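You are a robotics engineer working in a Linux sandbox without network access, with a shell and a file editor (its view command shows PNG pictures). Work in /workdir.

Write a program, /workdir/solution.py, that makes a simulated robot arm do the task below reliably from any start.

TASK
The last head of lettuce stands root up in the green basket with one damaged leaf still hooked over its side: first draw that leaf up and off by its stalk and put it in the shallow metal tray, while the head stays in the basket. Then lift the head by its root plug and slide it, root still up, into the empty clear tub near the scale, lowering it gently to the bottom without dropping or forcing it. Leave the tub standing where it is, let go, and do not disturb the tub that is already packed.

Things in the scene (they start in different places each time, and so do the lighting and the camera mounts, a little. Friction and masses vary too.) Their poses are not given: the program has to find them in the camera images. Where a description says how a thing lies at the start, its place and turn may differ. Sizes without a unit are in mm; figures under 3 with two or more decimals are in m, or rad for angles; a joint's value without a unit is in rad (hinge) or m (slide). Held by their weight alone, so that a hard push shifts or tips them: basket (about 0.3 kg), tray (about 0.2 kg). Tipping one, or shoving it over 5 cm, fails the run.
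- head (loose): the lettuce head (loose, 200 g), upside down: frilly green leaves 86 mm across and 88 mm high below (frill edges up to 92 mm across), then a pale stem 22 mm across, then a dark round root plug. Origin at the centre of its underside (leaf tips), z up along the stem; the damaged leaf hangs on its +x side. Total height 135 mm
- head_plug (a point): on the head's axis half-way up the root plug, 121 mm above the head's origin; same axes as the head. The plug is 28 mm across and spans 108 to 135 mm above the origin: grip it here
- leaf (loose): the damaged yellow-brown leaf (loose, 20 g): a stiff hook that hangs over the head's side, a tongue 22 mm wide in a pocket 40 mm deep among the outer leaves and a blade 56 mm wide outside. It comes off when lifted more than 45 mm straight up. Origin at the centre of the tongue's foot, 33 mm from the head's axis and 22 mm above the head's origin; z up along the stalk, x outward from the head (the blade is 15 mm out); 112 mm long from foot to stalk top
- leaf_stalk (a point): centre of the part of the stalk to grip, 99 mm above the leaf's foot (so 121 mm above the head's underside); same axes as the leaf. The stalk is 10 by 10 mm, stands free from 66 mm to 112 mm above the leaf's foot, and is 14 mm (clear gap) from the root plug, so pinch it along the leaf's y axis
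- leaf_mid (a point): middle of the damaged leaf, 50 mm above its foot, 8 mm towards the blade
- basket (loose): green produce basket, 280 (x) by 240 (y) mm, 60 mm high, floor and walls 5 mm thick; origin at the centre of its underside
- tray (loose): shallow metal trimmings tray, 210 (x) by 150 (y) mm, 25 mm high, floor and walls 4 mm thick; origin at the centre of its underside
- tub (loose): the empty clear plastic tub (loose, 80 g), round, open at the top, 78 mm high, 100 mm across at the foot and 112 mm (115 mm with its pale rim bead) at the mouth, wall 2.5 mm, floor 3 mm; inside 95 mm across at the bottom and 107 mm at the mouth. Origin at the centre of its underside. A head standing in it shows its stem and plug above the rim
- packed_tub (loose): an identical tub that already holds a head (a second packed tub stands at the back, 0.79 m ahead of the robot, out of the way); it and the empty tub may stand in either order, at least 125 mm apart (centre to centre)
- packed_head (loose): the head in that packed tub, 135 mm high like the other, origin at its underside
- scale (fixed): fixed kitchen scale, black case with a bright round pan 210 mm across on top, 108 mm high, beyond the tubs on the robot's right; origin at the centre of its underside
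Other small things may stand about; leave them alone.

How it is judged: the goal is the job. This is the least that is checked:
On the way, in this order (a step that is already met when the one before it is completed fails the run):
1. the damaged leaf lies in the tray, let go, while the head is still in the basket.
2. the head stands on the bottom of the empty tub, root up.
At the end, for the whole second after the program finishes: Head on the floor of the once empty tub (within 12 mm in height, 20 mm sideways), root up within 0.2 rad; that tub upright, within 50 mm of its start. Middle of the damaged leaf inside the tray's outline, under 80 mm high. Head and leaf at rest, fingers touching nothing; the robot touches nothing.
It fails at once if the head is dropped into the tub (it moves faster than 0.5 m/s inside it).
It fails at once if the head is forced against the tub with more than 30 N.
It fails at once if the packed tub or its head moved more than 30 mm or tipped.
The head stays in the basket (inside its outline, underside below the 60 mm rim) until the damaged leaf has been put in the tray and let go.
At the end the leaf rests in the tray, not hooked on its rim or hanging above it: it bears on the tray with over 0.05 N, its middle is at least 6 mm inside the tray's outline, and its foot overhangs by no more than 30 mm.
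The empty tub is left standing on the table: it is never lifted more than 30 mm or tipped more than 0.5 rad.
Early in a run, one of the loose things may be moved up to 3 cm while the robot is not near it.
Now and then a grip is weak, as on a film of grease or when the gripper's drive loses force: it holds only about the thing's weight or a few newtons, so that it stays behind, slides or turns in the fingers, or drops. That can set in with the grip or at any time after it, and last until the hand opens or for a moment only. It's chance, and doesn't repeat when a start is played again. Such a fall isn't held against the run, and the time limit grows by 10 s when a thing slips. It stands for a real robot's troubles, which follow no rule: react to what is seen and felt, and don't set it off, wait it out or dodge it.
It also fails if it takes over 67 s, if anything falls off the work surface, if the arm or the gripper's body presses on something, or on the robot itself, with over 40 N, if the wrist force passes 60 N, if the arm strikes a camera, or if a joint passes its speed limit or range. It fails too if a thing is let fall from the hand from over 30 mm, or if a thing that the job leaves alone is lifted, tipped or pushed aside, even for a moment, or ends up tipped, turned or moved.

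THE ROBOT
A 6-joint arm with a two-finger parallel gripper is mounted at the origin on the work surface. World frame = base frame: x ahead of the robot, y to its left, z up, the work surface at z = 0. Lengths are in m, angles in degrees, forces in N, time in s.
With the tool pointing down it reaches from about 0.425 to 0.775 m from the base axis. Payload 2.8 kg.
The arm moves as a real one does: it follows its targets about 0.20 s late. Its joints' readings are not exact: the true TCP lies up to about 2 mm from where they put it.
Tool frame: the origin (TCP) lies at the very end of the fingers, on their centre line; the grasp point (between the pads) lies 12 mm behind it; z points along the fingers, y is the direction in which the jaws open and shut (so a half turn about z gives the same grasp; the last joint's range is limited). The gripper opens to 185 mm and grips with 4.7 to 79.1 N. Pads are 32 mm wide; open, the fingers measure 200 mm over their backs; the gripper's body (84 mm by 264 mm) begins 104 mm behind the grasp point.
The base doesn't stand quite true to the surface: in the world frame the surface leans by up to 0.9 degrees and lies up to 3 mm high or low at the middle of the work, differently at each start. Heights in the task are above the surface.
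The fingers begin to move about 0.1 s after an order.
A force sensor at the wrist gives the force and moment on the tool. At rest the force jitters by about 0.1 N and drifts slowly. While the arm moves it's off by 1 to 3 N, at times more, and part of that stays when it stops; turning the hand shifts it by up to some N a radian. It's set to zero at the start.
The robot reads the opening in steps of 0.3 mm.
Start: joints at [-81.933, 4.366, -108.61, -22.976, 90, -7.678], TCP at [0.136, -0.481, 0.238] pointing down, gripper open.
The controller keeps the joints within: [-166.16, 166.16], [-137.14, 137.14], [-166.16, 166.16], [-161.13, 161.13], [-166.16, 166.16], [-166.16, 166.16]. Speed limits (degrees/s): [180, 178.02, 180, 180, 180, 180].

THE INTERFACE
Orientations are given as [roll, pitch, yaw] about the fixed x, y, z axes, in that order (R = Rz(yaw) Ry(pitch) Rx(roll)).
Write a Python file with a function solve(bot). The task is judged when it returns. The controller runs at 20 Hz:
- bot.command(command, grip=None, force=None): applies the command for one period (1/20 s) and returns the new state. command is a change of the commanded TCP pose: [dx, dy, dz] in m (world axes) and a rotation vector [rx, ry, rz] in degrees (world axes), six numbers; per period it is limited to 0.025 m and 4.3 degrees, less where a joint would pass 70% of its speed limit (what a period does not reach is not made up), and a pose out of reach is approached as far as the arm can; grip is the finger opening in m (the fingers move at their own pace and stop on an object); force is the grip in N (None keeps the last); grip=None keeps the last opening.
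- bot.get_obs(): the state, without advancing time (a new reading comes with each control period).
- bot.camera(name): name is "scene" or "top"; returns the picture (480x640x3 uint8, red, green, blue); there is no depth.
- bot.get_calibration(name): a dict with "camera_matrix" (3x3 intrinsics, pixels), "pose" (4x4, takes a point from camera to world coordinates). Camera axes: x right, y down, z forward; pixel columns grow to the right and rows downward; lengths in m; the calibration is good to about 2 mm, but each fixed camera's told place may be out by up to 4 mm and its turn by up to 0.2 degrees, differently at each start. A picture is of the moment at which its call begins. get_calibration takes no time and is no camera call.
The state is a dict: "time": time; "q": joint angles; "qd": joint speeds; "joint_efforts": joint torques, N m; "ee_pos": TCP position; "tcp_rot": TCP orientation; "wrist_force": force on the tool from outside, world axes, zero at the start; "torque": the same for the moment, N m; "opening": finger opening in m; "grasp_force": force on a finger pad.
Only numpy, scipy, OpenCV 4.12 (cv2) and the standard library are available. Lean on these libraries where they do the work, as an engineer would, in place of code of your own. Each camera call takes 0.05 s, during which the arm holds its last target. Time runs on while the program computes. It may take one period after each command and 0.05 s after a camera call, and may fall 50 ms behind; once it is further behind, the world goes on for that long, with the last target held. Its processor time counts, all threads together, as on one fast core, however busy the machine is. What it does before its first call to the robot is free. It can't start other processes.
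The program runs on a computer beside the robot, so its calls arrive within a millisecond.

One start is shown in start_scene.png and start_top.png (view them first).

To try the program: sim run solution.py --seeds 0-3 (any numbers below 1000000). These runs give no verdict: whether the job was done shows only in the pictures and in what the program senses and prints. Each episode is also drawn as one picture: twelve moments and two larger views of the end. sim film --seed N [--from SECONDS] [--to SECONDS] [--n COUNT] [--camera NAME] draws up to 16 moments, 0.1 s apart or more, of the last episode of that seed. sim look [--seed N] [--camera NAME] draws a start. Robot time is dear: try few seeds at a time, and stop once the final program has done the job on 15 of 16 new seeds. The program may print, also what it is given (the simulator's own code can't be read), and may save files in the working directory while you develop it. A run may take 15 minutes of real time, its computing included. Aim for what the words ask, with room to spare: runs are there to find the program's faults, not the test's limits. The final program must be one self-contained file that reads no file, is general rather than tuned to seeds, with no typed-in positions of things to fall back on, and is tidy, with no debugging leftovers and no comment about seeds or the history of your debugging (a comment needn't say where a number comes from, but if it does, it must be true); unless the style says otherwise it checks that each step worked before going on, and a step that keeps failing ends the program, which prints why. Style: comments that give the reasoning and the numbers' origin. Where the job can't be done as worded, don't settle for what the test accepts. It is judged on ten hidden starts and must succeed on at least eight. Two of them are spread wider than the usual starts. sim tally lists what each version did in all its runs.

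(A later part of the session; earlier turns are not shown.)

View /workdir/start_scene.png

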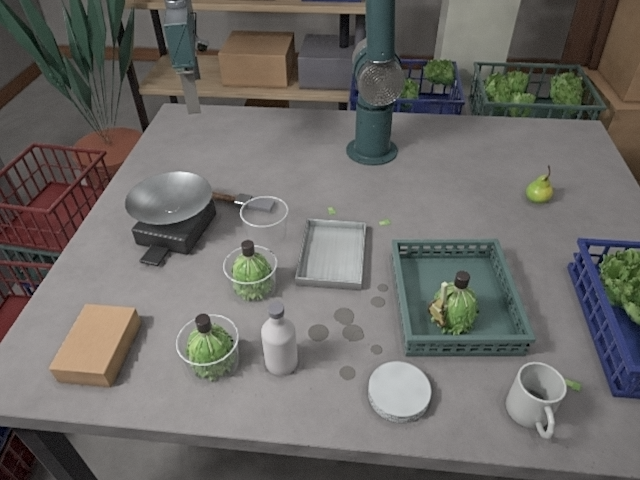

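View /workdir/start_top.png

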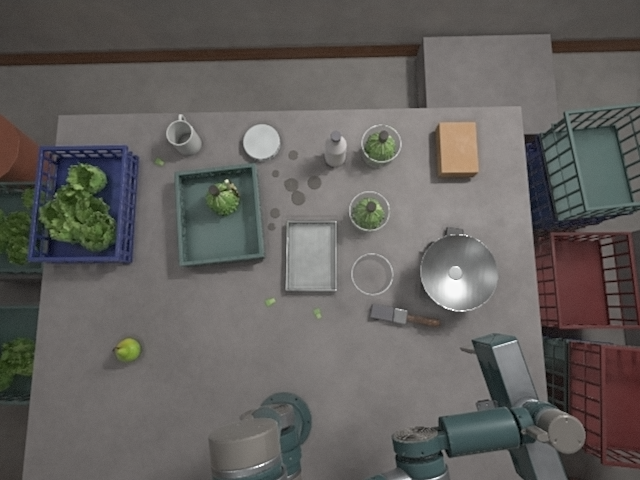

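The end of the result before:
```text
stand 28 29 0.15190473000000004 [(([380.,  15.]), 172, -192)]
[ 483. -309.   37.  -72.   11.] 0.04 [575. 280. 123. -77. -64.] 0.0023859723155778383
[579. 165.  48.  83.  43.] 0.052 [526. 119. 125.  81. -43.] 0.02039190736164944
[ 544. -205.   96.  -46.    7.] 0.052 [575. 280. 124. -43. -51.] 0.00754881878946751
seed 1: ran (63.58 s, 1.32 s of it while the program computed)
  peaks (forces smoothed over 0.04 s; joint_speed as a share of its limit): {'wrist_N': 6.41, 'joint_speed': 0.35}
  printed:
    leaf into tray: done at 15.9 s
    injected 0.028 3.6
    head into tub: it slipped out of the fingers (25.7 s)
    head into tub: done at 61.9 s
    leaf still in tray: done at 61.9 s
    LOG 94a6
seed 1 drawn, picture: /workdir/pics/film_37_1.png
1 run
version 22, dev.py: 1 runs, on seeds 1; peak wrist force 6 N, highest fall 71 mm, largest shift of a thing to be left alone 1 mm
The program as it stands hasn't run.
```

```bash
cd /workdir; sed -n 1,530p solution.py
```

```bash
cd /workdir; sed -n '530,$p' solution.py; awk 'length>120' solution.py
```

```text
"""Strip the damaged leaf off the lettuce, lay it in the tray, and pack the head in the empty tub.

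Each of the two steps is a loop: stand clear, look, and do whatever the pictures say is left to
do. A slip therefore needs no script of its own: the next look finds the thing where it came to
rest. Lengths are in m, angles in rad and forces in N unless a name or comment says otherwise.
"""
from collections import namedtuple
from itertools import product

import cv2
import numpy as np
from scipy.optimize import least_squares
from scipy.spatial.distance import cdist
from scipy.spatial.transform import Rotation

cv2.setNumThreads(1)  # all threads count against the clock, so more of them gain nothing

# Sizes from the task description.
BASKET = (0.280, 0.240, 0.060, 0.005)  # length, width, height, wall and floor
TRAY = (0.210, 0.150, 0.025, 0.004)
RIM_R, RIM_H, TUB_FLOOR = 0.056, 0.077, 0.003  # the middle of the tub's rim bead
FRILL_R, LEAVES_H = 0.046, 0.088
PLUG_R, PLUG_LENGTH, PLUG_H = 0.014, 0.027, 0.121
LEAF_LENGTH, STALK_WIDTH, BLADE_WIDTH = 0.112, 0.010, 0.056
PAD_BACK, PAD_WIDTH = 0.012, 0.032  # the grasp point lies PAD_BACK behind the fingertips
BODY_BACK, BODY_HALF = 0.104, (0.042, 0.132)
DT = 0.05

# Link lengths, fitted to logged joint and TCP readings.
SHOULDER_H, SIDE_OFFSET, UPPER_ARM, FOREARM, WRIST_LINK, HAND = (
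    0.2636, 0.0668, 0.3639, 0.2775, 0.2123, 0.2797)
# Joint ranges to plan in (degrees). They are narrower than the controller's: they keep the elbow
# and wrist from their singularities, and from folding so far that the arm can touch itself.
JOINTS_MIN = np.array([-160, -60, -150, -115, 25, -155])
JOINTS_MAX = np.array([160, 100, -18, 60, 155, 155])

AREA = (0.22, 0.92, -0.58, 0.58)  # x and y ranges searched: the arm's reach and a border
UP = np.array([0.0, 0.0, 1.0])
BODY_H = 0.045       # middle of the green part of a head, standing or lying
CRATE_H = 0.110      # the crate's rim triangulates to 105 mm; 5 mm are added for doubt
TRAVEL_H = 0.235     # the fingertips pass 80 mm over the plugs, and do not hide them from the camera
CARRY_H = 0.270      # anything hanging from the hand passes over the plugs
BUMP = 6.0           # twice the 1 to 3 N that the wrist sensor is off by in motion
SWING_SPEED = 0.47   # m/s; the controller cuts commands off at 0.5
LET_GO = 0.024       # 12 mm a side: enough to come away clean, too little to reach a neighbour
TRIES = 5

Box = namedtuple("Box", "centre yaw shape")
Head = namedtuple("Head", "plug axis")        # middle of the plug; direction leaves -> root
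Leaf = namedtuple("Leaf", "tip axis hooked")  # top of the stalk; direction foot -> stalk
Pinch = namedtuple("Pinch", "pose along opening width feel")  # `along` is from the leaf's foot


class Failed(Exception):
    """The job cannot go on."""


class Retry(Exception):
    """This try went wrong; let go, look again and have another."""


# ---------------------------------------------------------------------------------- geometry

def unit(v):
    return v / np.linalg.norm(v)


def heading(yaw):
    return np.stack([np.cos(yaw), np.sin(yaw), 0 * yaw], -1)


def bearing(v):
    return np.arctan2(v[1], v[0])


def apart(a, b):
    """Horizontal distance."""
    return np.linalg.norm(np.asarray(a)[..., :2] - np.asarray(b)[..., :2], axis=-1)


def circle(n):
    return heading(np.arange(n) * 2 * np.pi / n)


def grid(reach, step):
    ticks = np.arange(-reach, reach + step / 2, step)
    return np.stack(np.meshgrid(ticks, ticks), -1).reshape(-1, 2)


def box_axes(box):
    return heading(np.array([box.yaw, box.yaw + np.pi / 2]))


def depth_inside(box, point):
    """How far the point lies inside the box's outline (negative outside)."""
    return np.min(np.array(box.shape[:2]) / 2 - np.abs(box_axes(box) @ (point - box.centre)))


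# ------------------------------------------------------------------------------------ vision

def sample(image, pixels):
    """Interpolated values of a one-channel image at an array of pixel positions."""
    rows = np.float32(pixels).reshape(-1, pixels.shape[-2], 2)
    values = cv2.remap(image, rows, None, cv2.INTER_LINEAR, borderMode=cv2.BORDER_REPLICATE)
    return values.reshape(pixels.shape[:-1])


def ramp(x, low, high):
    return np.clip((x - low) / (high - low), 0, 1)


class View:
    """One picture with its calibration, and colour maps that depend little on the lighting."""

    def __init__(self, rgb, calibration):
        self.K = np.array(calibration["camera_matrix"], float)
        placement = np.array(calibration["pose"], float)
        self.R, self.eye = placement[:3, :3], placement[:3, 3]
        # Most of the work area is bare grey table, so its median is the light's colour and level.
        table = np.median(self.plan(rgb, 0.0, 0.02).reshape(-1, 3), axis=0)
        rgb = np.float32(rgb) * np.float32(128 / table)
        r, g, b = cv2.split(rgb)
        self.light = np.log((r + g + b) / 3 + 20)  # in logs, an edge is as strong in shade as in light
        self.pale = np.minimum(r, g) + b
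        r, g, b = cv2.split(cv2.GaussianBlur(rgb, (0, 0), 0.7))
        total = r + g + b + 30
        self.red, yellow = (r - g) / total, (g - b) / total
        # Lettuce lacks both red and blue, the basket only red, the damaged leaf only blue.
        self.blue = ramp(-yellow, 0.04, 0.08)
        self.green = ramp(yellow, 0.05, 0.09) * ramp(-self.red, 0.025, 0.05)
        self.tan = ramp(yellow, 0.008, 0.024) * ramp(self.red, -0.055, -0.038)

    def project(self, points):
        c = (np.asarray(points) - self.eye) @ (self.R @ self.K.T)
        return c[..., :2] / c[..., 2:]

    def ray(self, pixel):
        return unit(self.R @ np.linalg.solve(self.K, [*pixel, 1.0]))

    def on_level(self, pixel, z):
        ray = self.ray(pixel)
        return self.eye + ray * (z - self.eye[2]) / ray[2]

    def pixels_per_m(self, point):
        return self.K[0, 0] / np.linalg.norm(point - self.eye)

    def plan(self, image, z, step, area=AREA):
        """The image redrawn to scale on the level z: rows run along x, columns along y."""
        x0, x1, y0, y1 = area
        to_ray = np.array([[0, step, x0], [step, 0, y0], [0, 0, z]]) - np.outer(self.eye, UP)
        size = (round((y1 - y0) / step), round((x1 - x0) / step))
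        return cv2.warpPerspective(image, self.K @ self.R.T @ to_ray, size,
                                   flags=cv2.INTER_LINEAR | cv2.WARP_INVERSE_MAP,
                                   borderMode=cv2.BORDER_REPLICATE)


def peaks(score, step, z, least):
    """World points of a plan's local maxima above `least`, best first and over 60 mm apart."""
    rows, cols = np.nonzero((score >= cv2.dilate(score, np.ones((9, 9)))) & (score > least))
    found = []
    for i in np.argsort(-score[rows, cols]):
        point = np.array([AREA[0] + rows[i] * step, AREA[2] + cols[i] * step, z])
        if all(apart(point, other) > 0.06 for other in found):
            found.append(point)
    return found


def triangulate(views, pixels, z, z_doubt=0.004):
    """Best point from the cameras' rays and an expected height, and the worse ray's miss.

    A ray is good to about 3 mm (4 mm and 0.2 degrees at worst), and a height to about 4 mm (the
    surface's lean and offset), so neither is taken as exact.
    """
    rays = [view.ray(pixel) for view, pixel in zip(views, pixels)]

    def misses(point):
        return np.array([np.cross(ray, point - view.eye) for view, ray in zip(views, rays)])

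    point = least_squares(lambda p: np.append(misses(p) / 0.003, (p[2] - z) / z_doubt),
                          views[0].on_level(pixels[0], z)).x
    return point, np.linalg.norm(misses(point), axis=1).max()


def find_box(views, shape, near=None):
    """The rectangle of this shape whose four rim edges all show, or None.

    Edges count whichever side is brighter, because glare can turn tray or basket white.
    """
    length, width, height, wall = shape
    step, cap = 0.003, 0.06  # the cap keeps one glaring edge from outweighing three faint ones
    area = AREA if near is None else (near[0] - 0.21, near[0] + 0.21, near[1] - 0.21, near[1] + 0.21)
    plans = [view.plan(view.light, height, step, area) for view in views]
    slopes = [(cv2.Sobel(p, -1, 0, 1) / 8, cv2.Sobel(p, -1, 1, 0) / 8) for p in plans]
    rows, cols = plans[0].shape
    a, b = round((length - wall) / 2 / step), round((width - wall) / 2 / step)
    best, box = 0.25, None  # real rims score about 0.5
    for degrees in range(-45, 46, 3):
        c, s = float(np.cos(np.radians(degrees))), float(np.sin(np.radians(degrees)))
        edge = sum(np.minimum(np.abs(c * gx + s * gy), cap) - np.minimum(np.abs(c * gy - s * gx), cap)
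                   for gx, gy in slopes) / (cap * len(views))
        turn = cv2.getRotationMatrix2D((cols / 2, rows / 2), -degrees, 1)
        edge = cv2.warpAffine(edge, turn, (cols, rows))
        ends, sides = cv2.blur(edge, (2 * b, 3)), cv2.blur(-edge, (3, 2 * a))
        four = np.stack([np.roll(ends, a, 0), np.roll(ends, -a, 0),
                         np.roll(sides, b, 1), np.roll(sides, -b, 1)])
        _, score, _, where = cv2.minMaxLoc((four.min(0) + four.mean(0)) / 2)
        if score > best:
            col, row = cv2.invertAffineTransform(turn) @ [*where, 1]
            centre = np.array([area[0] + row * step, area[2] + col * step, 0.0])
            best, box = score, Box(centre, np.radians(degrees), shape)
    return box


def radii(reach, step):
    """Distance from the middle for each cell of a square filter kernel."""
    n = round(reach / step)
    return np.hypot(*np.mgrid[-n:n + 1, -n:n + 1]) * step


def find_greens(top, green):
    """Centres of the head-sized patches in a map of green pixels from the top camera."""
    step = 0.004
    r = radii(0.08, step)
    disc, border = r < 0.04, (r > 0.06) & (r < 0.08)
    kernel = np.float32(disc / disc.sum() - border / border.sum())
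    return peaks(cv2.filter2D(top.plan(green, BODY_H, step), -1, kernel), step, BODY_H, 0.3)


def find_rims(views):
    """Rough centres of the tubs' rims: the bead is a thin pale ring, the clear wall hardly shows."""
    step = 0.002
    off = np.abs(radii(RIM_R + 0.012, step) - RIM_R)
    on, beside = np.exp(-(off / 0.003) ** 2), np.exp(-((off - 0.009) / 0.002) ** 2)
    kernel = np.float32(on / on.sum() - beside / beside.sum())
    scores = []
    for view in views:
        lines = ramp(cv2.morphologyEx(view.light, cv2.MORPH_TOPHAT, np.ones((5, 5))), 0, 0.15)
        score = cv2.filter2D(view.plan(lines, RIM_H, step), -1, kernel)
        scores.append(cv2.dilate(score, np.ones((7, 7))))  # the cameras may disagree by 12 mm
    # Rims score 0.3 to 0.7, other things under 0.2.
    return peaks(cv2.GaussianBlur(np.min(scores, 0), (0, 0), 2), step, RIM_H, 0.22)


def fit_rim(views, rough):
    """The rim's centre, fitted in each picture and triangulated."""
    ring, pixels = circle(90), []
    for view in views:
        light, centre = cv2.GaussianBlur(view.light, (0, 0), 0.5), np.array([*rough[:2], RIM_H])
        for reach, step in ((0.016, 0.001), (0.0015, 0.00025)):
            tried = centre + np.pad(grid(reach, step), ((0, 0), (0, 1)))
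            on, inner, outer = (sample(light, view.project(tried[:, None] + ring * (RIM_R + d)))
                                for d in (0, -0.005, 0.005))
            centre = tried[np.tanh((on - np.maximum(inner, outer)) / 0.25).mean(1).argmax()]
        pixels.append(view.project(centre))
    return triangulate(views, pixels, RIM_H)[0]


def fit_plug(view, centre, axis, reach):
    """Slide the plug's outline over the picture; return the best pixel and its score.

    The plug is redder than what is around it, and darker unless its top catches a lamp.
    """
    across = unit(np.cross(axis, view.eye - centre))
    ring = circle(24)[:, :2] @ np.array([across, np.cross(axis, across)]) * PLUG_R
    pixel = view.project(centre)
    ends = np.vstack([ring + axis * PLUG_LENGTH / 2, ring - axis * PLUG_LENGTH / 2])
    hull = cv2.convexHull(np.float32(view.project(centre + ends) - pixel))[:, 0]
    hull = np.vstack([hull, hull[:1]])
    along = np.append(0, np.cumsum(np.linalg.norm(np.diff(hull, axis=0), axis=1)))
    spaced = np.linspace(0, along[-1], 40, endpoint=False)
    edge = np.stack([np.interp(spaced, along, c) for c in hull.T], 1)
    out = (np.roll(edge, -1, 0) - np.roll(edge, 1, 0))[:, ::-1] * [1, -1]
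    out *= (np.sign((out * edge).sum(1)) / np.linalg.norm(out, axis=1))[:, None]
    for span, step in ((reach * view.pixels_per_m(centre), 0.7), (0.6, 0.15)):
        at = (pixel + grid(span, step))[:, None]
        darker = sample(view.light, at + edge + out) - sample(view.light, at + edge - out)
        redder = sample(view.red, at + edge - 1.5 * out) - sample(view.red, at + edge + 1.5 * out)
        not_green = ramp(sample(view.red, at + edge / 2), -0.03, 0.01) - 0.5
        score = (np.tanh(np.maximum(darker, -darker / 2) / 0.5) + np.tanh(redder / 0.08) + not_green).mean(1)
        pixel = at[score.argmax(), 0]
    return pixel, score.max()


def find_standing_plug(views, body):
    """The plug of a head that stands with its green part at `body`, or None."""
    top, scene = views
    z = PLUG_H + BASKET[3]
    above, above_score = fit_plug(top, np.array([*body[:2], z]), UP, 0.018)
    side, side_score = fit_plug(scene, top.on_level(above, z), UP, 0.018)
    plug, miss = triangulate(views, [above, side], z + 0.002)
    # A standing plug scores 0.6 to 1.5; where there is none, about 0.
    return plug if min(above_score, side_score) > 0.35 and miss < 0.009 else None


def fit_body(views, rough):
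    """Middle of a head's green part, by mean shift in both pictures."""
    pixels = []
    for view in views:
        disc = grid(0.052, 0.002)
        disc = disc[np.linalg.norm(disc, axis=1) < 0.052] * view.pixels_per_m(rough)
        pixel = view.project(rough)
        for _ in range(6):
            weight = sample(view.green, pixel + disc) + 1e-6
            pixel = pixel + weight @ disc / weight.sum()
        pixels.append(pixel)
    return triangulate(views, pixels, BODY_H + BASKET[3], 0.008)[0]


def find_fallen_head(views, rough):
    """The pose of a head that leans or lies, by trying the plug all around the green part."""
    body, tried = fit_body(views, rough), []
    for rise, out in product(np.radians([-15, 5, 25, 45, 65]), circle(24)):
        axis = out * np.cos(rise) + UP * np.sin(rise)
        fits = [fit_plug(view, body + axis * (PLUG_H - BODY_H), axis, 0.008) for view in views]
        # The leaves can hide the plug from the slanting camera, so that one counts for less.
        tried.append((fits[0][1] + 0.5 * max(fits[1][1], 0.4), axis, fits))
    _, axis, ((above, above_score), (side, side_score)) = max(tried, key=lambda t: t[0])
    if above_score < 0.4:
        raise Retry("the head's plug is not to be seen")
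    if side_score > 0.5:
        plug = triangulate(views, [above, side], body[2] + axis[2] * (PLUG_H - BODY_H), 0.015)[0]
    else:
        plug = views[0].on_level(above, body[2])
    return Head(plug, unit(plug - body))


def find_hooked_leaf(views, plug):
    """The likeliest leaf on the head, and its score. The stalk's cut top is a bright dot in both pictures."""
    # Hanging on its hook the leaf leans out about 5 degrees, which puts the top some 43 mm from the
    # axis (measured) instead of 33, and a few mm above the middle of the plug.
    out, rise = np.meshgrid(np.arange(0.029, 0.054, 0.002), np.arange(0.0, 0.019, 0.003))
    tips = plug + circle(120)[:, None] * out.reshape(-1, 1) + UP * rise.reshape(-1, 1)
    dots = [cv2.GaussianBlur(v.pale, (0, 0), 1.0) - cv2.GaussianBlur(v.pale, (0, 0), 3.0) for v in views]
    # Widening the dots by a pixel lets the two cameras disagree a little.
    score = np.min([sample(cv2.dilate(dot, np.ones((3, 3))), v.project(tips)) for v, dot in zip(views, dots)], 0)
    # Glints on wet leaves are dots too, but they have no tan stalk and blade below them.
    below = tips[:, :, None] - UP * np.linspace(0.005, 0.075, 6)[:, None]
    score *= np.mean([sample(v.tan, v.project(below)).mean(-1) for v in views], 0) + 0.5
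    rough, pixels = tips.reshape(-1, 3)[score.argmax()], []
    for view, dot in zip(views, dots):
        around = view.project(rough) + grid(2.5, 0.125)
        value = sample(dot, around)
        weight = np.maximum(value - 0.8 * value.max(), 1e-6)
        pixels.append(weight @ around / weight.sum())
    tip = triangulate(views, pixels, plug[2] + 0.008)[0]
    lean = np.arcsin(np.clip((apart(tip, plug) - 0.033) / LEAF_LENGTH, 0.01, 0.2))
    return Leaf(tip, heading(bearing(tip - plug)) * np.sin(lean) + UP * np.cos(lean), True), score.max()


# The leaf's outline: half its width at places along it, measured from its middle towards the stalk.
LEAF_ALONG = np.linspace(-0.050, 0.053, 12)
LEAF_HALF = np.interp(LEAF_ALONG, [-0.056, -0.035, 0.010, 0.015], [0.014, 0.026, 0.008, 0.004])


def spot_loose_leaf(top, tan):
    """The place that looks most like a lying leaf from above: tan on the outline's inside only."""
    step, z = 0.003, 0.015
    on = [(a, k * h) for a, h in zip(LEAF_ALONG, LEAF_HALF) for k in (-0.6, 0, 0.6)]
    beside = [(a, k * (h + 0.009)) for a, h in zip(LEAF_ALONG, LEAF_HALF) for k in (-1, 1)]
    plan, scores = top.plan(tan, z, step), []
    for x, y, _ in circle(24):
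        kernel = np.zeros((51, 51), np.float32)
        for points, sign in ((on, 1), (beside, -1)):
            cells = np.int32(np.round(np.array(points) @ [[x, y], [-y, x]] / step)) + 25
            np.add.at(kernel, tuple(cells.T), sign / len(points))
        scores.append(cv2.filter2D(plan, -1, kernel))
    return next(iter(peaks(np.max(scores, 0), step, z, 0.15)), None)


def find_loose_leaf(views, tans):
    """The leaf off the head, or None, given a map of leaf-coloured pixels for each view.

    It may lie, lean or stand, and be rolled any way, so it is fitted in 3-D as a row of balls: its
    midrib must be tan in both pictures, and the balls must cover the tan pixels around them.
    """
    rough = spot_loose_leaf(views[0], tans[0])
    if rough is None:
        return None
    evidence = []
    for share, view, tan in zip((0.6, 0.4), views, tans):  # the basket can hide it from the side
        scale = view.pixels_per_m(rough)
        pixels = np.float32(np.argwhere(tan > 0.5)[:, ::-1])
        pixels = pixels[np.linalg.norm(pixels - view.project(rough + UP * 0.02), axis=1) < 0.11 * scale]
        if len(pixels):
            evidence.append((share, view, cv2.GaussianBlur(tan, (0, 0), 1.0), pixels[::len(pixels) // 50 + 1], scale))

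    # A change of height moves the leaf along the top camera's ray, which keeps the match from above.
    ray = views[0].ray(views[0].project(rough))
    shifts = np.array([[1, 0, 0], [0, 1, 0], ray / ray[2]])

    def search(*choices):
        """Best (score, leaf) over x, y, height, bearing and rise, from coarse choices to fine."""
        tried = np.array(list(product(*choices)))
        for step in (0.007, 0.007, 0.004, 0.004, 0.002, 0.002, 0.001, 0):
            middle = rough + tried[:, :3] @ shifts
            axis = heading(tried[:, 3]) * np.cos(tried[:, 4:]) + UP * np.sin(tried[:, 4:])
            # Its lower end must rest on a floor, and without clear evidence it lies flat.
            lowest = middle[:, 2] - np.abs(axis[:, 2]) * LEAF_LENGTH / 2
            score = -8 * np.abs(lowest - np.clip(lowest, 0.003, 0.020)) - 0.17 * ramp(np.abs(axis[:, 2]), 0, 0.5)
            for share, view, tan, pixels, scale in evidence:
                rib = view.project(middle[:, None] + LEAF_ALONG[:, None] * axis[:, None])
                outside = np.min([cdist(rib[:, k], pixels) / scale - h for k, h in enumerate(LEAF_HALF)], 0)
                score += share * (sample(tan, rib).mean(1) - ramp(outside, 0, 0.012).mean(1))
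            i = score.argmax()
            tried = tried[i] + np.array(list(product((-1, 0, 1), repeat=5))) * step * [1, 1, 1, 25, 25]
        return score[i], Leaf(middle[i] + axis[i] * LEAF_LENGTH / 2, axis[i], False)

    aside, bearings = (-0.012, 0, 0.012), np.arange(24) * np.pi / 12
    score, leaf = max(search(aside, aside, (0, 0.012), bearings, (0,)),
                      search(aside, aside, (0.012, 0.026, 0.040), bearings[::2], (0.5, 0.85, 1.2, 1.5)),
                      key=lambda found: found[0])
    return leaf if score > 0.25 else None  # a leaf in plain sight scores 0.7 to 0.9, half hidden 0.5


def shift_seen(before, after, point):
    """How far the lettuce around `point` has shifted between two pictures from one camera."""
    scale = before.pixels_per_m(point)
    pixel, size = tuple(before.project(point)), round(0.11 * scale)
    border = round(0.04 * scale)
    match = cv2.matchTemplate(cv2.getRectSubPix(after.green, (size + 2 * border,) * 2, pixel),
                              cv2.getRectSubPix(before.green, (size, size), pixel), cv2.TM_CCOEFF_NORMED)
    return np.linalg.norm(np.subtract(cv2.minMaxLoc(match)[3], border)) / scale


class Bench:
    """What is where, as last seen with the arm standing clear."""

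    def __init__(self, views):
        self.basket, self.tray = find_box(views, BASKET), find_box(views, TRAY)
        if self.basket is None or self.tray is None:
            raise Failed("the basket or the tray is not to be seen")
        greens = find_greens(views[0], views[0].green)
        self.other_greens = [g for g in greens if depth_inside(self.basket, g) < 0]
        if len(self.other_greens) == len(greens):
            raise Failed("there is no head in the basket")
        # Whatever has the colour of leaf or head outside the basket now (wood, cardboard, fruit,
        # other lettuces) is neither, and is masked when they are looked for.
        self.not_leaf = [self.outside_basket(view, view.tan) for view in views]
        self.not_head = self.outside_basket(views[0], views[0].green)
        # The blue crate beside the basket matters only to a hand that reaches low for a fallen thing.
        step = 0.015
        cells = np.argwhere(views[0].plan(views[0].blue, CRATE_H, step) > 0.5)
        self.crate = np.column_stack([cells * step + [AREA[0], AREA[2]], np.full(len(cells), CRATE_H)])
        self.tub, self.pinches_tried = None, []
        self.update(views)

    def update(self, views):
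        self.views = views
        self.basket = find_box(views, BASKET, self.basket.centre) or self.basket
        self.tray = find_box(views, TRAY, self.tray.centre) or self.tray
        top, rims = views[0], find_rims(views)
        if self.tub is None:
            inside = np.pad(grid(0.025, 0.005), ((0, 0), (0, 1))) - UP * 0.02
            mine = [r for r in rims if sample(top.green, top.project(r + inside)).mean() < 0.15]
            if not mine:
                raise Failed("no empty tub is to be seen")
        else:  # a tub may have been moved 30 mm, and the next is at least 125 mm away
            mine = [r for r in rims if apart(r, self.tub) < 0.05] or [self.tub]
        self.tub = fit_rim(views, mine[0])

        # A green patch is up to 15 mm off its head's axis, so a rim or a plug is preferred to it.
        seen = rims + find_greens(top, top.green)
        self.other_greens = [next((g for g in seen if apart(g, old) < 0.045), old) for old in self.other_greens]
        self.body = next((g for g in find_greens(top, top.green * (1 - self.not_head))
                          if all(apart(g, other) > 0.05 for other in self.other_greens)), None)
        self.plug = None if self.body is None else find_standing_plug(views, self.body)
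        if self.plug is not None:
            self.body[:2] = self.plug[:2]

    def outside_basket(self, view, colour):
        mask = cv2.dilate(colour, np.ones((5, 5)))
        space = np.vstack([self.outline(self.basket) + UP * z for z in (0, BASKET[2])])
        return cv2.fillConvexPoly(mask, cv2.convexHull(np.int32(view.project(space))), 0)

    def head(self):
        if self.body is None:
            raise Retry("the head is not to be seen")
        return find_fallen_head(self.views, self.body) if self.plug is None else Head(self.plug, UP)

    def loose_leaf(self):
        # The blurred fringe of a lettuce looks tan too.
        return find_loose_leaf(self.views, [v.tan * (1 - mask) * (1 - cv2.dilate(v.green, np.ones((3, 3))))
                                            for v, mask in zip(self.views, self.not_leaf)])

    def surface(self):
        """Height of the table, from the tub's rim."""
        return self.tub[2] - RIM_H

    def floor(self, point):
        """Height of what a thing at this place lies on."""
        return self.surface() + sum(b.shape[3] for b in (self.basket, self.tray) if depth_inside(b, point) > 0)

    @staticmethod
    def outline(box, inset=0.0):
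        corners = np.array([[1, 1], [1, -1], [-1, -1], [-1, 1], [1, 1]]) * (np.array(box.shape[:2]) / 2 - inset)
        return box.centre + np.vstack([np.linspace(a, b, 30) for a, b in zip(corners, corners[1:])]) @ box_axes(box)

    def obstacles(self, with_head):
        """Points on the things that the hand must not hit."""
        ring = circle(24)
        # Both faces of the walls; the rims look up to twice as thick as the walls below them.
        points = [self.outline(box, inset * box.shape[3]) + UP * box.shape[2]
                  for box, inset in product((self.basket, self.tray), (0, 2))]
        points += [self.crate]
        points += [ring * RIM_R + [*tub[:2], RIM_H] for tub in [self.tub] + self.other_greens]
        # A head's outline as (radius, height above the table): frill, shoulder, stem and plug.
        profile = [(FRILL_R, 0.02), (FRILL_R, 0.06), (0.03, 0.085), (PLUG_R, 0.11), (PLUG_R, 0.14)]
        for body in self.other_greens + ([self.body] if with_head and self.body is not None else []):
            points += [ring * r + [*body[:2], z] for r, z in profile]
        return np.vstack(points) + UP * self.surface()


# ------------------------------------------------------------------------------------ motion

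def pose(point, yaw, lean=0.0):
    """A pose of the hand: the grasp point; the yaw of the pads' width; and how far the hand leans
    from upright towards that direction, about the line on which the jaws close."""
    return np.array([*point, yaw, lean], float)


def at_height(p, z):
    return pose([*p[:2], z], *p[3:])


def orientation(poses):
    poses = np.asarray(poses)
    return Rotation.from_euler("xyz", np.stack([np.full(poses.shape[:-1], np.pi), poses[..., 4], poses[..., 3]], -1))


def joints(poses):
```

```text
def joints(poses):
    """Inverse kinematics in degrees, elbow up. Out of reach shows as a straight elbow."""
    R = orientation(poses).as_matrix()
    x, z = R[:, :, 0], R[:, :, 2]
    wrist = poses[:, :3] + (PAD_BACK - HAND) * z
    q1 = bearing(wrist.T) - np.arcsin(np.minimum(SIDE_OFFSET / np.hypot(*wrist.T[:2]), 1))
    out, side = heading(q1), heading(q1 + np.pi / 2)
    link = np.cross(z, side)
    link /= np.linalg.norm(link, axis=1, keepdims=True)
    end = wrist - WRIST_LINK * link
    r, h = (end * out).sum(1), end[:, 2] - SHOULDER_H
    bend = np.arccos(np.clip((r * r + h * h - UPPER_ARM ** 2 - FOREARM ** 2) / (2 * UPPER_ARM * FOREARM), -1, 1))
    q2 = np.arctan2(r, h) - np.arctan2(FOREARM * np.sin(bend), UPPER_ARM + FOREARM * np.cos(bend))
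    q4 = np.arctan2((link * out).sum(1), link[:, 2]) - q2 - bend
    q5 = np.arccos(-(side * z).sum(1))
    q6 = np.arctan2((x * np.cross(z, link)).sum(1), (x * link).sum(1))
    return np.degrees(np.stack([q1, q2, -bend, q4, q5, q6], 1))


def joint_room(poses):
    """Degrees between the nearest joint and the end of its planning range (negative beyond)."""
    q = joints(poses)
    return min((q - JOINTS_MIN).min(), (JOINTS_MAX - q).min())


def clearance(poses, opening, points):
    """Least distance from the points to the fingers or the gripper's body, both taken as boxes."""
    local = (points - poses[:, None, :3]) @ orientation(poses).as_matrix()
    finger = 0.010  # thickness: the tips are 7.5 mm (200 over their backs, 185 between), the roots more
    boxes = [((PAD_WIDTH / 2, opening / 2 + finger), -BODY_BACK, PAD_BACK), (BODY_HALF, -HAND, -BODY_BACK)]
    return min(np.linalg.norm(local - np.clip(local, [-x, -y, back], [x, y, front]), axis=-1).min()
               for (x, y), back, front in boxes)


def half_turns(yaw, point):
    """The two yaws that give the same grasp, each as (yaw, 1 or -1 for reversed), with the one that
    turns the last joint least coming first."""
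    here = bearing(point)
    both = [(here + (yaw + turn - here + np.pi) % (2 * np.pi) - np.pi, sign) for turn, sign in ((0, 1), (np.pi, -1))]
    return sorted(both, key=lambda b: abs(b[0] - here))


def line(start, goal):
    return np.linspace(start, goal, 12)


def sweep(start, goal):
    """A path that curves around the base, so as never to come closer to it than its ends."""
    path = np.linspace(start, goal, 24)
    radius = np.linspace(np.hypot(*start[:2]), np.hypot(*goal[:2]), len(path))
    path[:, :2] = radius[:, None] * heading(np.linspace(bearing(start), bearing(goal), len(path)))[:, :2]
    return path


class Arm:
    """Smooth moves along paths of poses, watching the grip and the wrist force on the way."""

    def __init__(self, bot):
        self.bot, self.obs = bot, bot.get_obs()
        self.tcp, self.turn = self.measured()
        self.target = pose(self.point(), np.radians(self.obs["tcp_rot"][2]))
        self.home = self.target.copy()  # from its start the arm hides nothing from either camera
        self.opening = self.force = self.held_width = None
        self.upward = [self.obs["wrist_force"][2]]

    def measured(self):
        return np.array(self.obs["ee_pos"]), Rotation.from_euler("xyz", self.obs["tcp_rot"], degrees=True)

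    def point(self):
        tcp, turn = self.measured()
        return tcp - PAD_BACK * turn.apply(UP)

    def step(self, target):
        turn = orientation(target)
        tcp = target[:3] + PAD_BACK * turn.apply(UP)
        change = np.append(tcp - self.tcp, (turn * self.turn.inv()).as_rotvec(degrees=True))
        self.obs = self.bot.command(change, grip=self.opening, force=self.force)
        self.target, self.tcp, self.turn = target, tcp, turn
        self.upward.append(self.obs["wrist_force"][2])
        if self.held_width and self.obs["opening"] < min(self.held_width / 2, 0.008):
            self.held_width = None
            raise Retry("it slipped out of the fingers")

    def wait(self, seconds):
        for _ in range(round(seconds / DT)):
            self.step(self.target)

    def push(self, readings):
        """Upward force on the hand, averaged over the last readings."""
        return np.mean(self.upward[-readings:])

    def follow(self, path, speed, stop_at=None):
        """Move along the path. Halt, and return True, if the upward force passes `stop_at`."""
        # 1.2 rad/s and 95 degrees/s at a joint stay under the controller's caps (1.5 and 125), so
        # that no part of a command is lost.
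        steps = np.diff(path, axis=0)
        times = np.max([np.linalg.norm(steps[:, :3], axis=1) / speed, np.linalg.norm(steps[:, 3:], axis=1) / 1.2,
                        np.abs(np.diff(joints(path), axis=0)).max(1) / 95], 0)
        times = np.append(0, np.cumsum(times + 1e-6))
        ease = np.hanning(round(min(0.15 + speed, 0.5) / DT) + 2)[1:-1]
        rate = np.convolve(np.ones(int(np.ceil(times[-1] / DT))), ease)
        for t in np.cumsum(rate) / rate.sum() * times[-1]:
            self.step(np.array([np.interp(t, times, c) for c in path.T]))
            if stop_at is not None and self.push(1) > stop_at:
                # The target runs 0.2 s ahead of the arm: take it back, or the arm presses on.
                self.step(pose(self.point(), *self.target[3:]))
                return True
        return False

    def move(self, goal, speed, stop_at=None):
        return self.follow(line(self.target, goal), speed, stop_at)

    def swing(self, goal, speed=SWING_SPEED):
        self.follow(sweep(self.target, goal), speed)
        self.arrive()

    def arrive(self):
        """Let the arm catch up, and make good whatever the controller cut from the commands."""
        self.wait(0.25)
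        for _ in range(3):
            if np.linalg.norm(self.point() - self.target[:3]) < 0.005:
                return
            self.wait(0.2)
            if np.abs(self.obs["qd"]).max() < 2:
                self.tcp, self.turn = self.measured()
                self.wait(0.4)
        raise Failed("the arm cannot get to its target")

    def rise(self, z, speed=0.2):
        if z > self.target[2]:
            self.move(at_height(self.target, z), speed)

    def reach_down(self, goal):
        """Descend through what should be free space: briskly, then gently for the last 40 mm."""
        limit = self.push(4) + BUMP
        if (self.move(at_height(goal, min(goal[2] + 0.04, self.target[2])), 0.15, limit)
                or self.move(goal, 0.06, limit)):
            raise Retry("the hand met something on the way down")
        self.wait(0.25)

    def feel_down(self, z):
        """Lower until something bears the hand or its load, which is expected at height z.

        Returns how far above z that was.
        """
        self.wait(0.35)
        free = self.push(4)
        # The expected height is good to about 8 mm; the 28 mm around it are taken at a crawl.
        for depth, speed in ((z + 0.014, 0.05), (z - 0.014, 0.014)):
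            while self.target[2] > depth + 1e-4 and self.move(at_height(self.target, depth), speed, free + 3.0):
                self.wait(0.2)
                if self.push(3) > free + 2.0:  # still there at rest, so no mere error of motion
                    return self.target[2] - z
        return self.target[2] - z

    def grasp(self, width, force):
        self.opening, self.force = 0.0, force
        self.wait(0.65)
        if self.obs["opening"] > 0.006 and self.obs["grasp_force"] < 0.8 * force:
            print(f"the pads press with {self.obs['grasp_force']:.0f} N, not {force}; gripping again")
            self.release()
            self.opening = 0.0
            self.wait(0.65)
        # The range allows for a leaf that is taken on edge, or where it widens.
        if not max(0.3 * width, 0.006) < self.obs["opening"] < width + 0.02:
            raise Retry(f"the fingers closed to {1000 * self.obs['opening']:.0f} mm, not {1000 * width:.0f}")
        self.held_width = min(width, self.obs["opening"])

    def release(self):
        self.held_width, self.opening = None, self.obs["opening"] + LET_GO
        self.wait(0.4)

    def stand_clear(self):
        self.rise(TRAVEL_H)
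        self.follow(sweep(self.target, self.home), SWING_SPEED)
        self.wait(0.2)

    def view(self, name):
        return View(self.bot.camera(name), self.bot.get_calibration(name))

    def look(self):
        return [self.view("top"), self.view("scene")]


# ---------------------------------------------------------------------------------- the leaf

# Angles of the leaf from upright while it is laid down. At the first, its foot has the leverage to
# pivot the stalk. At the last, its middle is about 20 mm up and the gripper's body above the plugs.
ASLANT, FLAT = np.radians(30), np.radians(68)


def best_plan(plans, what):
    """The cheapest of (cost, plan) pairs."""
    if not plans:
        raise Failed(f"no safe way to {what}")
    return min(plans, key=lambda p: p[0])[1]


def approach(arm, bench, grasp, opening, check_head):
    """Go above the grasp, and make sure that the head was not moved since it was seen."""
    arm.opening = opening
    arm.swing(at_height(grasp, TRAVEL_H))
    if check_head and shift_seen(bench.views[1], arm.view("scene"), bench.body) > 0.003:
        raise Retry("the head has been moved")


def pinch_hooked(leaf):
    """The jaws close along the leaf's y axis, 15 mm below the stalk's top.

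    Centred on the leaning stalk, the 32 mm pads stay 10 mm from the plug and 19 mm above the blade.
    """
    point = leaf.tip - leaf.axis * 0.015
    yaw = half_turns(bearing(leaf.axis), point)[0][0]
    return Pinch(pose(point, yaw), LEAF_LENGTH - 0.015, 0.036, STALK_WIDTH, feel=False)


def pinch_fallen(bench, leaf):
    """The pinch with most room around it: on the stalk if possible, else across the blade."""
    points, plans = bench.obstacles(with_head=True), []
    points = points[apart(points, leaf.tip) < 0.3]
    # Distance from the foot, opening, width of the leaf there, and reluctance.
    holds = [(0.087, 0.036, STALK_WIDTH, 0.0), (0.076, 0.036, STALK_WIDTH, 0.1), (0.100, 0.036, STALK_WIDTH, 0.2),
             (0.087, 0.024, STALK_WIDTH, 0.5), (0.076, 0.024, STALK_WIDTH, 0.6), (0.030, 0.076, BLADE_WIDTH, 1.2)]
    skews = (0, -0.8, 0.8, np.pi / 2) if leaf.axis[2] > 0.9 else (0, -0.3, 0.3)  # standing, it turns freely
    leans, asides = (0, -0.3, 0.3, -0.6, 0.6), (0, -0.005, 0.005)
    for (along, opening, width, cost), skew, lean, aside in product(holds, skews, leans, asides):
        yaw = half_turns(bearing(leaf.axis) + skew, leaf.tip)[0][0]
        point = leaf.tip - leaf.axis * (LEAF_LENGTH - along) + aside * heading(yaw + np.pi / 2)
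        # The stalk is only 10 mm thick. Where it rests on a floor or a rim, the fingertips go down
        # until they feel that.
        support = bench.floor(point)
        for box in (bench.basket, bench.tray):
            rim = bench.surface() + box.shape[2]
            if abs(depth_inside(box, point) - box.shape[3]) < PAD_WIDTH / 2 and point[2] > rim - 0.004:
                support = rim
        feel = point[2] < support + 0.035
        if feel:
            point[2] = support + tip_drop(lean)
        grasp = pose(point, yaw, lean)
        path = np.linspace(at_height(grasp, grasp[2] + 0.002), at_height(grasp, TRAVEL_H), 5)
        room = clearance(path, opening, points)
        if room > 0.001 and joint_room(path) > 0:
            repeats = sum(p.opening == opening and apart(p.pose, grasp) < 0.008 for p in bench.pinches_tried)
            cost += abs(lean) + min(2 * abs(skew), 0.6) + 130 * abs(aside) + 1.5 * repeats - 150 * min(room, 0.015)
            plans.append((cost, Pinch(grasp, along, opening, width, feel)))
    bench.pinches_tried.append(best_plan(plans, "pick up the fallen leaf"))
    return bench.pinches_tried[-1]


def tip_drop(lean):
    """How far the fingers' lowest corner lies below the grasp point."""
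    return PAD_BACK * np.cos(lean) + PAD_WIDTH / 2 * abs(np.sin(lean))


def plan_laying(bench, leaf, pinch):
    """Path that lays the held leaf down in the tray, starting where its foot meets the floor.

    Let go upright, the leaf would topple 100 mm. Nor can the hand turn it flat: that much lean
    folds the arm onto itself. So the foot is set down aslant, and the hand sinks on an arc about
    it while the stalk pivots in a light pinch.
    """
    grasp = pinch.pose
    slant = np.arctan2(leaf.axis @ heading(grasp[3]), leaf.axis[2])  # measured as the hand's lean is
    points, plans = bench.obstacles(with_head=True), []
    floor = bench.surface() + TRAY[3]
    senses = (1, -1) if abs(slant) < 0.3 else (np.sign(slant),)
    for sense, turn, aside in product(senses, (0, -0.3, 0.3, np.pi / 2), (0, -0.015, 0.015, -0.028, 0.028)):
        for yaw, _ in half_turns(bench.tray.yaw + turn, bench.tray.centre):
            ahead = sense * heading(yaw)
            foot = bench.tray.centre + aside * heading(yaw + np.pi / 2) - ahead * 0.06 + UP * floor
            first = max(sense * slant, ASLANT)
            lean = grasp[4] + sense * first - slant
            # A leaf that was picked up lying has no need to pivot, and is put down as it was.
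            slants, leans = np.linspace(first, max(first, FLAT), 6), np.linspace(lean, lean * (first >= FLAT), 6)
            # The fingertips keep 5 mm from the floor, for the doubt in its height.
            heights = np.maximum(pinch.along * np.cos(slants), tip_drop(leans) + 0.005)
            path = np.array([pose(foot + ahead * pinch.along * np.sin(a) + UP * z, yaw, b)
                             for a, b, z in zip(slants, leans, heights)])
            spare = min(depth_inside(bench.tray, foot + ahead * a + heading(yaw + np.pi / 2) * b)
                        for a, b in ((0, 0.028), (0, -0.028), (LEAF_LENGTH, 0)))
            ease = joint_room(np.vstack([at_height(path[0], 0.2), path, at_height(path[-1], TRAVEL_H)]))
            if spare > 0.012 and ease > 0:
                room = clearance(path[[0, len(path) // 2, -1]], pinch.width + LET_GO, points)
                cost = (0.2 * abs(yaw - grasp[3]) - 35 * min(spare, 0.04) - 0.03 * min(ease, 25)
                        - 100 * min(room, 0.02))
                if room > 0.003:
                    plans.append((cost, path))
    return best_plan(plans, "lay the leaf in the tray")


def move_leaf(arm, bench, leaf):
    pinch = pinch_hooked(leaf) if leaf.hooked else pinch_fallen(bench, leaf)
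    grasp = pinch.pose
    approach(arm, bench, grasp, pinch.opening, check_head=leaf.hooked)
    if pinch.feel:
        arm.reach_down(at_height(grasp, grasp[2] + 0.025))
        arm.feel_down(grasp[2])
        arm.rise(arm.target[2] + 0.0015)
    else:
        arm.reach_down(grasp)
    arm.grasp(pinch.width, 15)
    arm.rise(arm.target[2] + 0.055, 0.08)  # straight up and slowly for the 45 mm that unhook it
    arm.rise(CARRY_H)

    # The tray may have been moved since the first look; the arm now leaves it in view.
    tray = find_box(arm.look(), TRAY, bench.tray.centre)
    if tray is not None and apart(tray.centre, bench.tray.centre) < 0.04 and depth_inside(tray, grasp[:3]) < -0.1:
        bench.tray = tray
    path = plan_laying(bench, leaf, pinch)
    arm.swing(at_height(path[0], 0.2), 0.4)
    arm.move(at_height(path[0], path[0, 2] + 0.035), 0.15)
    arm.force = 4.7  # the lightest grip: about 2 N on the foot then turns the stalk
    arm.follow(np.vstack([arm.target, path]), 0.06, arm.push(4) + 2 * BUMP)
    arm.wait(0.25)
    arm.release()


def middle_of(leaf):
    return leaf.tip - leaf.axis * LEAF_LENGTH / 2


def leaf_in_tray(bench, leaf):
    """Lying, with the foot inside the walls and the stalk no further out than the rim."""
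    foot = leaf.tip - leaf.axis * LEAF_LENGTH
    return (depth_inside(bench.tray, foot) > 0 and depth_inside(bench.tray, leaf.tip) > -0.005
            and depth_inside(bench.tray, middle_of(leaf)) > 0.015 and leaf.axis[2] < 0.8)


def next_leaf_move(bench):
    """What to do about the leaf, or None if it lies in the tray."""
    loose = bench.loose_leaf()
    if loose is not None and leaf_in_tray(bench, loose):
        return None
    leaf = loose
    if bench.plug is not None and depth_inside(bench.basket, bench.plug) > 0:
        # A hooked stalk scores 160 to 260, glints and a fallen stalk under 100. A middling score is
        # believed unless a whole leaf is seen somewhere else.
        hooked, score = find_hooked_leaf(bench.views, bench.plug)
        elsewhere = loose is not None and np.linalg.norm(middle_of(loose) - middle_of(hooked)) > 0.035
        if score > (130 if elsewhere else 70):
            leaf = hooked
    if leaf is None:
        raise Retry("the leaf is not to be seen")
    return lambda arm: move_leaf(arm, bench, leaf)


# ---------------------------------------------------------------------------------- the head

PLUG_OPENING = 0.060  # 16 mm to spare on each side of the plug
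MOST_LEAN = np.radians(65)  # as far as the wrist's planning range allows sideways
GRIP_BELOW = 0.005  # grip this far below the plug's middle, for more length to slide before a drop
# The grip for setting down. The 2 N head cannot slip in it, but the pads (friction about 0.9)
# slide at 13 N, well before the head could be forced with 30 N.
LIGHT_GRIP = 7.0


def plan_carry(bench, start, hang):
    """Path to above the tub. `hang` is the distance from the grasp point to the head's underside.

    It stays low and bends around the packed tub, so that a head that slips has the least way to
    fall and nothing to fall on. At 120 mm it clears the scale, and the rims with 40 mm to spare.
    """
    z = bench.surface() + hang + 0.12
    straight = np.linspace(at_height(start, z), pose([*bench.tub[:2], z], start[3]), 30)
    plans = []
    for bulge, lateness in product(np.arange(-0.2, 0.21, 0.02), (1, 2, 4)):
        path = straight.copy()
        path[:, 0] += bulge * np.sin(np.pi * np.linspace(0, 1, len(path)) ** lateness)
        gap = min([apart(path, green).min() for green in bench.other_greens], default=1)
        # Keep to where the hand can point down, and short of the things along the far edge.
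        if (gap > 0.075 and apart(path, [0, 0]).min() > min(0.415, apart(straight[[0, -1]], [0, 0]).min() - 0.005)
                and path[:, 0].max() < max(0.68, straight[:, 0].max() + 0.001)):
            plans.append((apart(path[1:], path[:-1]).sum() - 8 * min(gap, 0.12), path))
    if plans:
        return best_plan(plans, "carry the head")
    return sweep(at_height(straight[0], z + 0.045), at_height(straight[-1], z + 0.045))  # over the top


def set_down_in_basket(arm, bench, stand):
    arm.swing(at_height(stand, arm.target[2]), 0.3)
    arm.move(at_height(stand, stand[2] + 0.04), 0.15)
    arm.force = LIGHT_GRIP
    arm.feel_down(stand[2])
    arm.release()


def plan_standing(bench, head):
    """Poses to take a toppled head by its plug, and to stand it root up in the basket.

    A quarter turn is too much lean for the arm, so it is shared: the hand leans towards the root
    to grasp, and the other way to set down.
    """
    slant = min(np.arccos(head.axis[2]), np.pi / 2)  # on its side it lies level; more is misjudged
    points = bench.obstacles(with_head=False)
    points = points[apart(points, head.plug) < 0.35]
    place = bench.basket.centre + UP * (bench.floor(bench.basket.centre) + PLUG_H)
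    grasps, plans = [], []
    # In a tight spot the pads may sit askew, 8 mm towards the leaves (which are 33 mm away), or
    # 8 mm high (the tips then still reach past the plug's axis).
    for share, skew, inward, high, opening in product(
            np.linspace(0, 1, 9), (0, -0.35, 0.35), (0, 0.008), (0, 0.008), (0.052, 0.040)):
        for yaw, sense in half_turns(bearing(head.axis) + skew, head.plug):
            lean = sense * share * slant
            point = head.plug - head.axis * inward + UP * high
            point[2] = max(point[2], bench.floor(point) + tip_drop(lean) + 0.004)
            down = np.linspace(pose(point, yaw, lean), pose([*point[:2], TRAVEL_H], yaw, lean), 4)
            if abs(lean) < MOST_LEAN and joint_room(down) > 0:
                room = clearance(down, opening, points)
                cost = (abs(share - 0.5) + 2 * abs(skew) + 60 * inward + 130 * high - 40 * opening
                        - 120 * min(room, 0.015))
                if room > 0.002:
                    grasps.append((cost, down, opening, sense))
    for cost, down, opening, sense in sorted(grasps, key=lambda g: g[0]):
        yaw, lean = down[0, 3:]
        # Up to 26 degrees may be left over. Its leaves are as wide as they are tall, so the head
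        # should right itself from that when it is set down.
        for turn, left in product(np.arange(-2.4, 2.5, 0.3), (0, 0.25, 0.45)):
            stand = pose(place, bearing(place) + turn, lean - sense * max(slant - left, abs(lean)))
            if abs(stand[4]) < MOST_LEAN:
                above = at_height(stand, TRAVEL_H)
                ease = joint_room(np.vstack([sweep(down[-1], above)[::3], above, stand]))
                if ease > 0:
                    plans.append((cost + 0.2 * abs(stand[3] - yaw) + 4 * left - 0.05 * min(ease, 15),
                                  (down[0], opening, stand)))
        if len(plans) > 40:  # enough to choose from, and the clock runs while planning
            break
    return best_plan(plans, "stand the fallen head up")


def stand_head_up(arm, bench, head):
    grasp, opening, stand = plan_standing(bench, head)
    approach(arm, bench, grasp, opening, check_head=False)
    arm.reach_down(grasp)
    arm.grasp(2 * PLUG_R, 45)  # held sideways, the head twists the pads with 0.15 N m
    arm.rise(TRAVEL_H, 0.15)
    set_down_in_basket(arm, bench, stand)


def pack_head(arm, bench, head):
    # With the jaws closing along y, the cameras' error along x is left in the grip, and then
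    # cancels against their like error at the tub.
    grasp = pose(head.plug - UP * GRIP_BELOW, 0.0)
    hang = PLUG_H - GRIP_BELOW
    approach(arm, bench, grasp, PLUG_OPENING, check_head=True)
    arm.reach_down(grasp)
    arm.grasp(2 * PLUG_R, 25)
    path = plan_carry(bench, grasp, hang)
    arm.rise(path[0, 2], 0.12)
    arm.follow(path, 0.2)  # unhurried: the slower a slipping head lands, the likelier it stays upright
    arm.arrive()
    arm.force = LIGHT_GRIP
    # The floor is met up to 30 mm early if the plug has slid in the pads, the rim 75 mm early.
    if arm.feel_down(bench.surface() + TUB_FLOOR + hang) > 0.04:
        print("the head met the rim; taking it back for a new grip")
        arm.force = 25
        arm.rise(CARRY_H + 0.02)
        place = bench.basket.centre
        set_down_in_basket(arm, bench, pose(place + UP * (bench.floor(place) + hang), 0.0))
    else:
        arm.release()


def next_head_move(bench):
    """What to do about the head, or None if it stands on the tub's floor."""
    plug = find_standing_plug(bench.views, bench.tub)
    # A head left on the wall or the rim would show its plug off centre or too high.
    if (plug is not None and apart(plug, bench.tub) < 0.014
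            and abs(plug[2] - (bench.surface() + TUB_FLOOR + PLUG_H)) < 0.010):
        return None
    head = bench.head()
    move = pack_head if head.axis[2] > np.cos(0.15) else stand_head_up
    return lambda arm: move(arm, bench, head)


# ----------------------------------------------------------------------------------- the job

def see_through(arm, bench, name, next_move):
    """Make moves until a look from the clear position shows that the step is done."""
    for tries_left in range(TRIES, -1, -1):
        try:
            move = next_move(bench)
            if move is None:
                print(f"{name}: done at {arm.obs['time']:.1f} s")
                return
            if not tries_left:
                break
            move(arm)
        except Retry as trouble:
            print(f"{name}: {trouble} ({arm.obs['time']:.1f} s)")
            if arm.opening == 0:
                arm.release()
        arm.stand_clear()
        bench.update(arm.look())
    raise Failed(f"'{name}' is still not done after {TRIES} tries")


def solve(bot):
    arm = Arm(bot)
    try:
        bench = Bench(arm.look())
        see_through(arm, bench, "leaf into tray", next_leaf_move)
        see_through(arm, bench, "head into tub", next_head_move)
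        see_through(arm, bench, "leaf still in tray", next_leaf_move)  # a dropped head could knock it out
    except Failed as reason:
        print(f"Stopped: {reason}")
```

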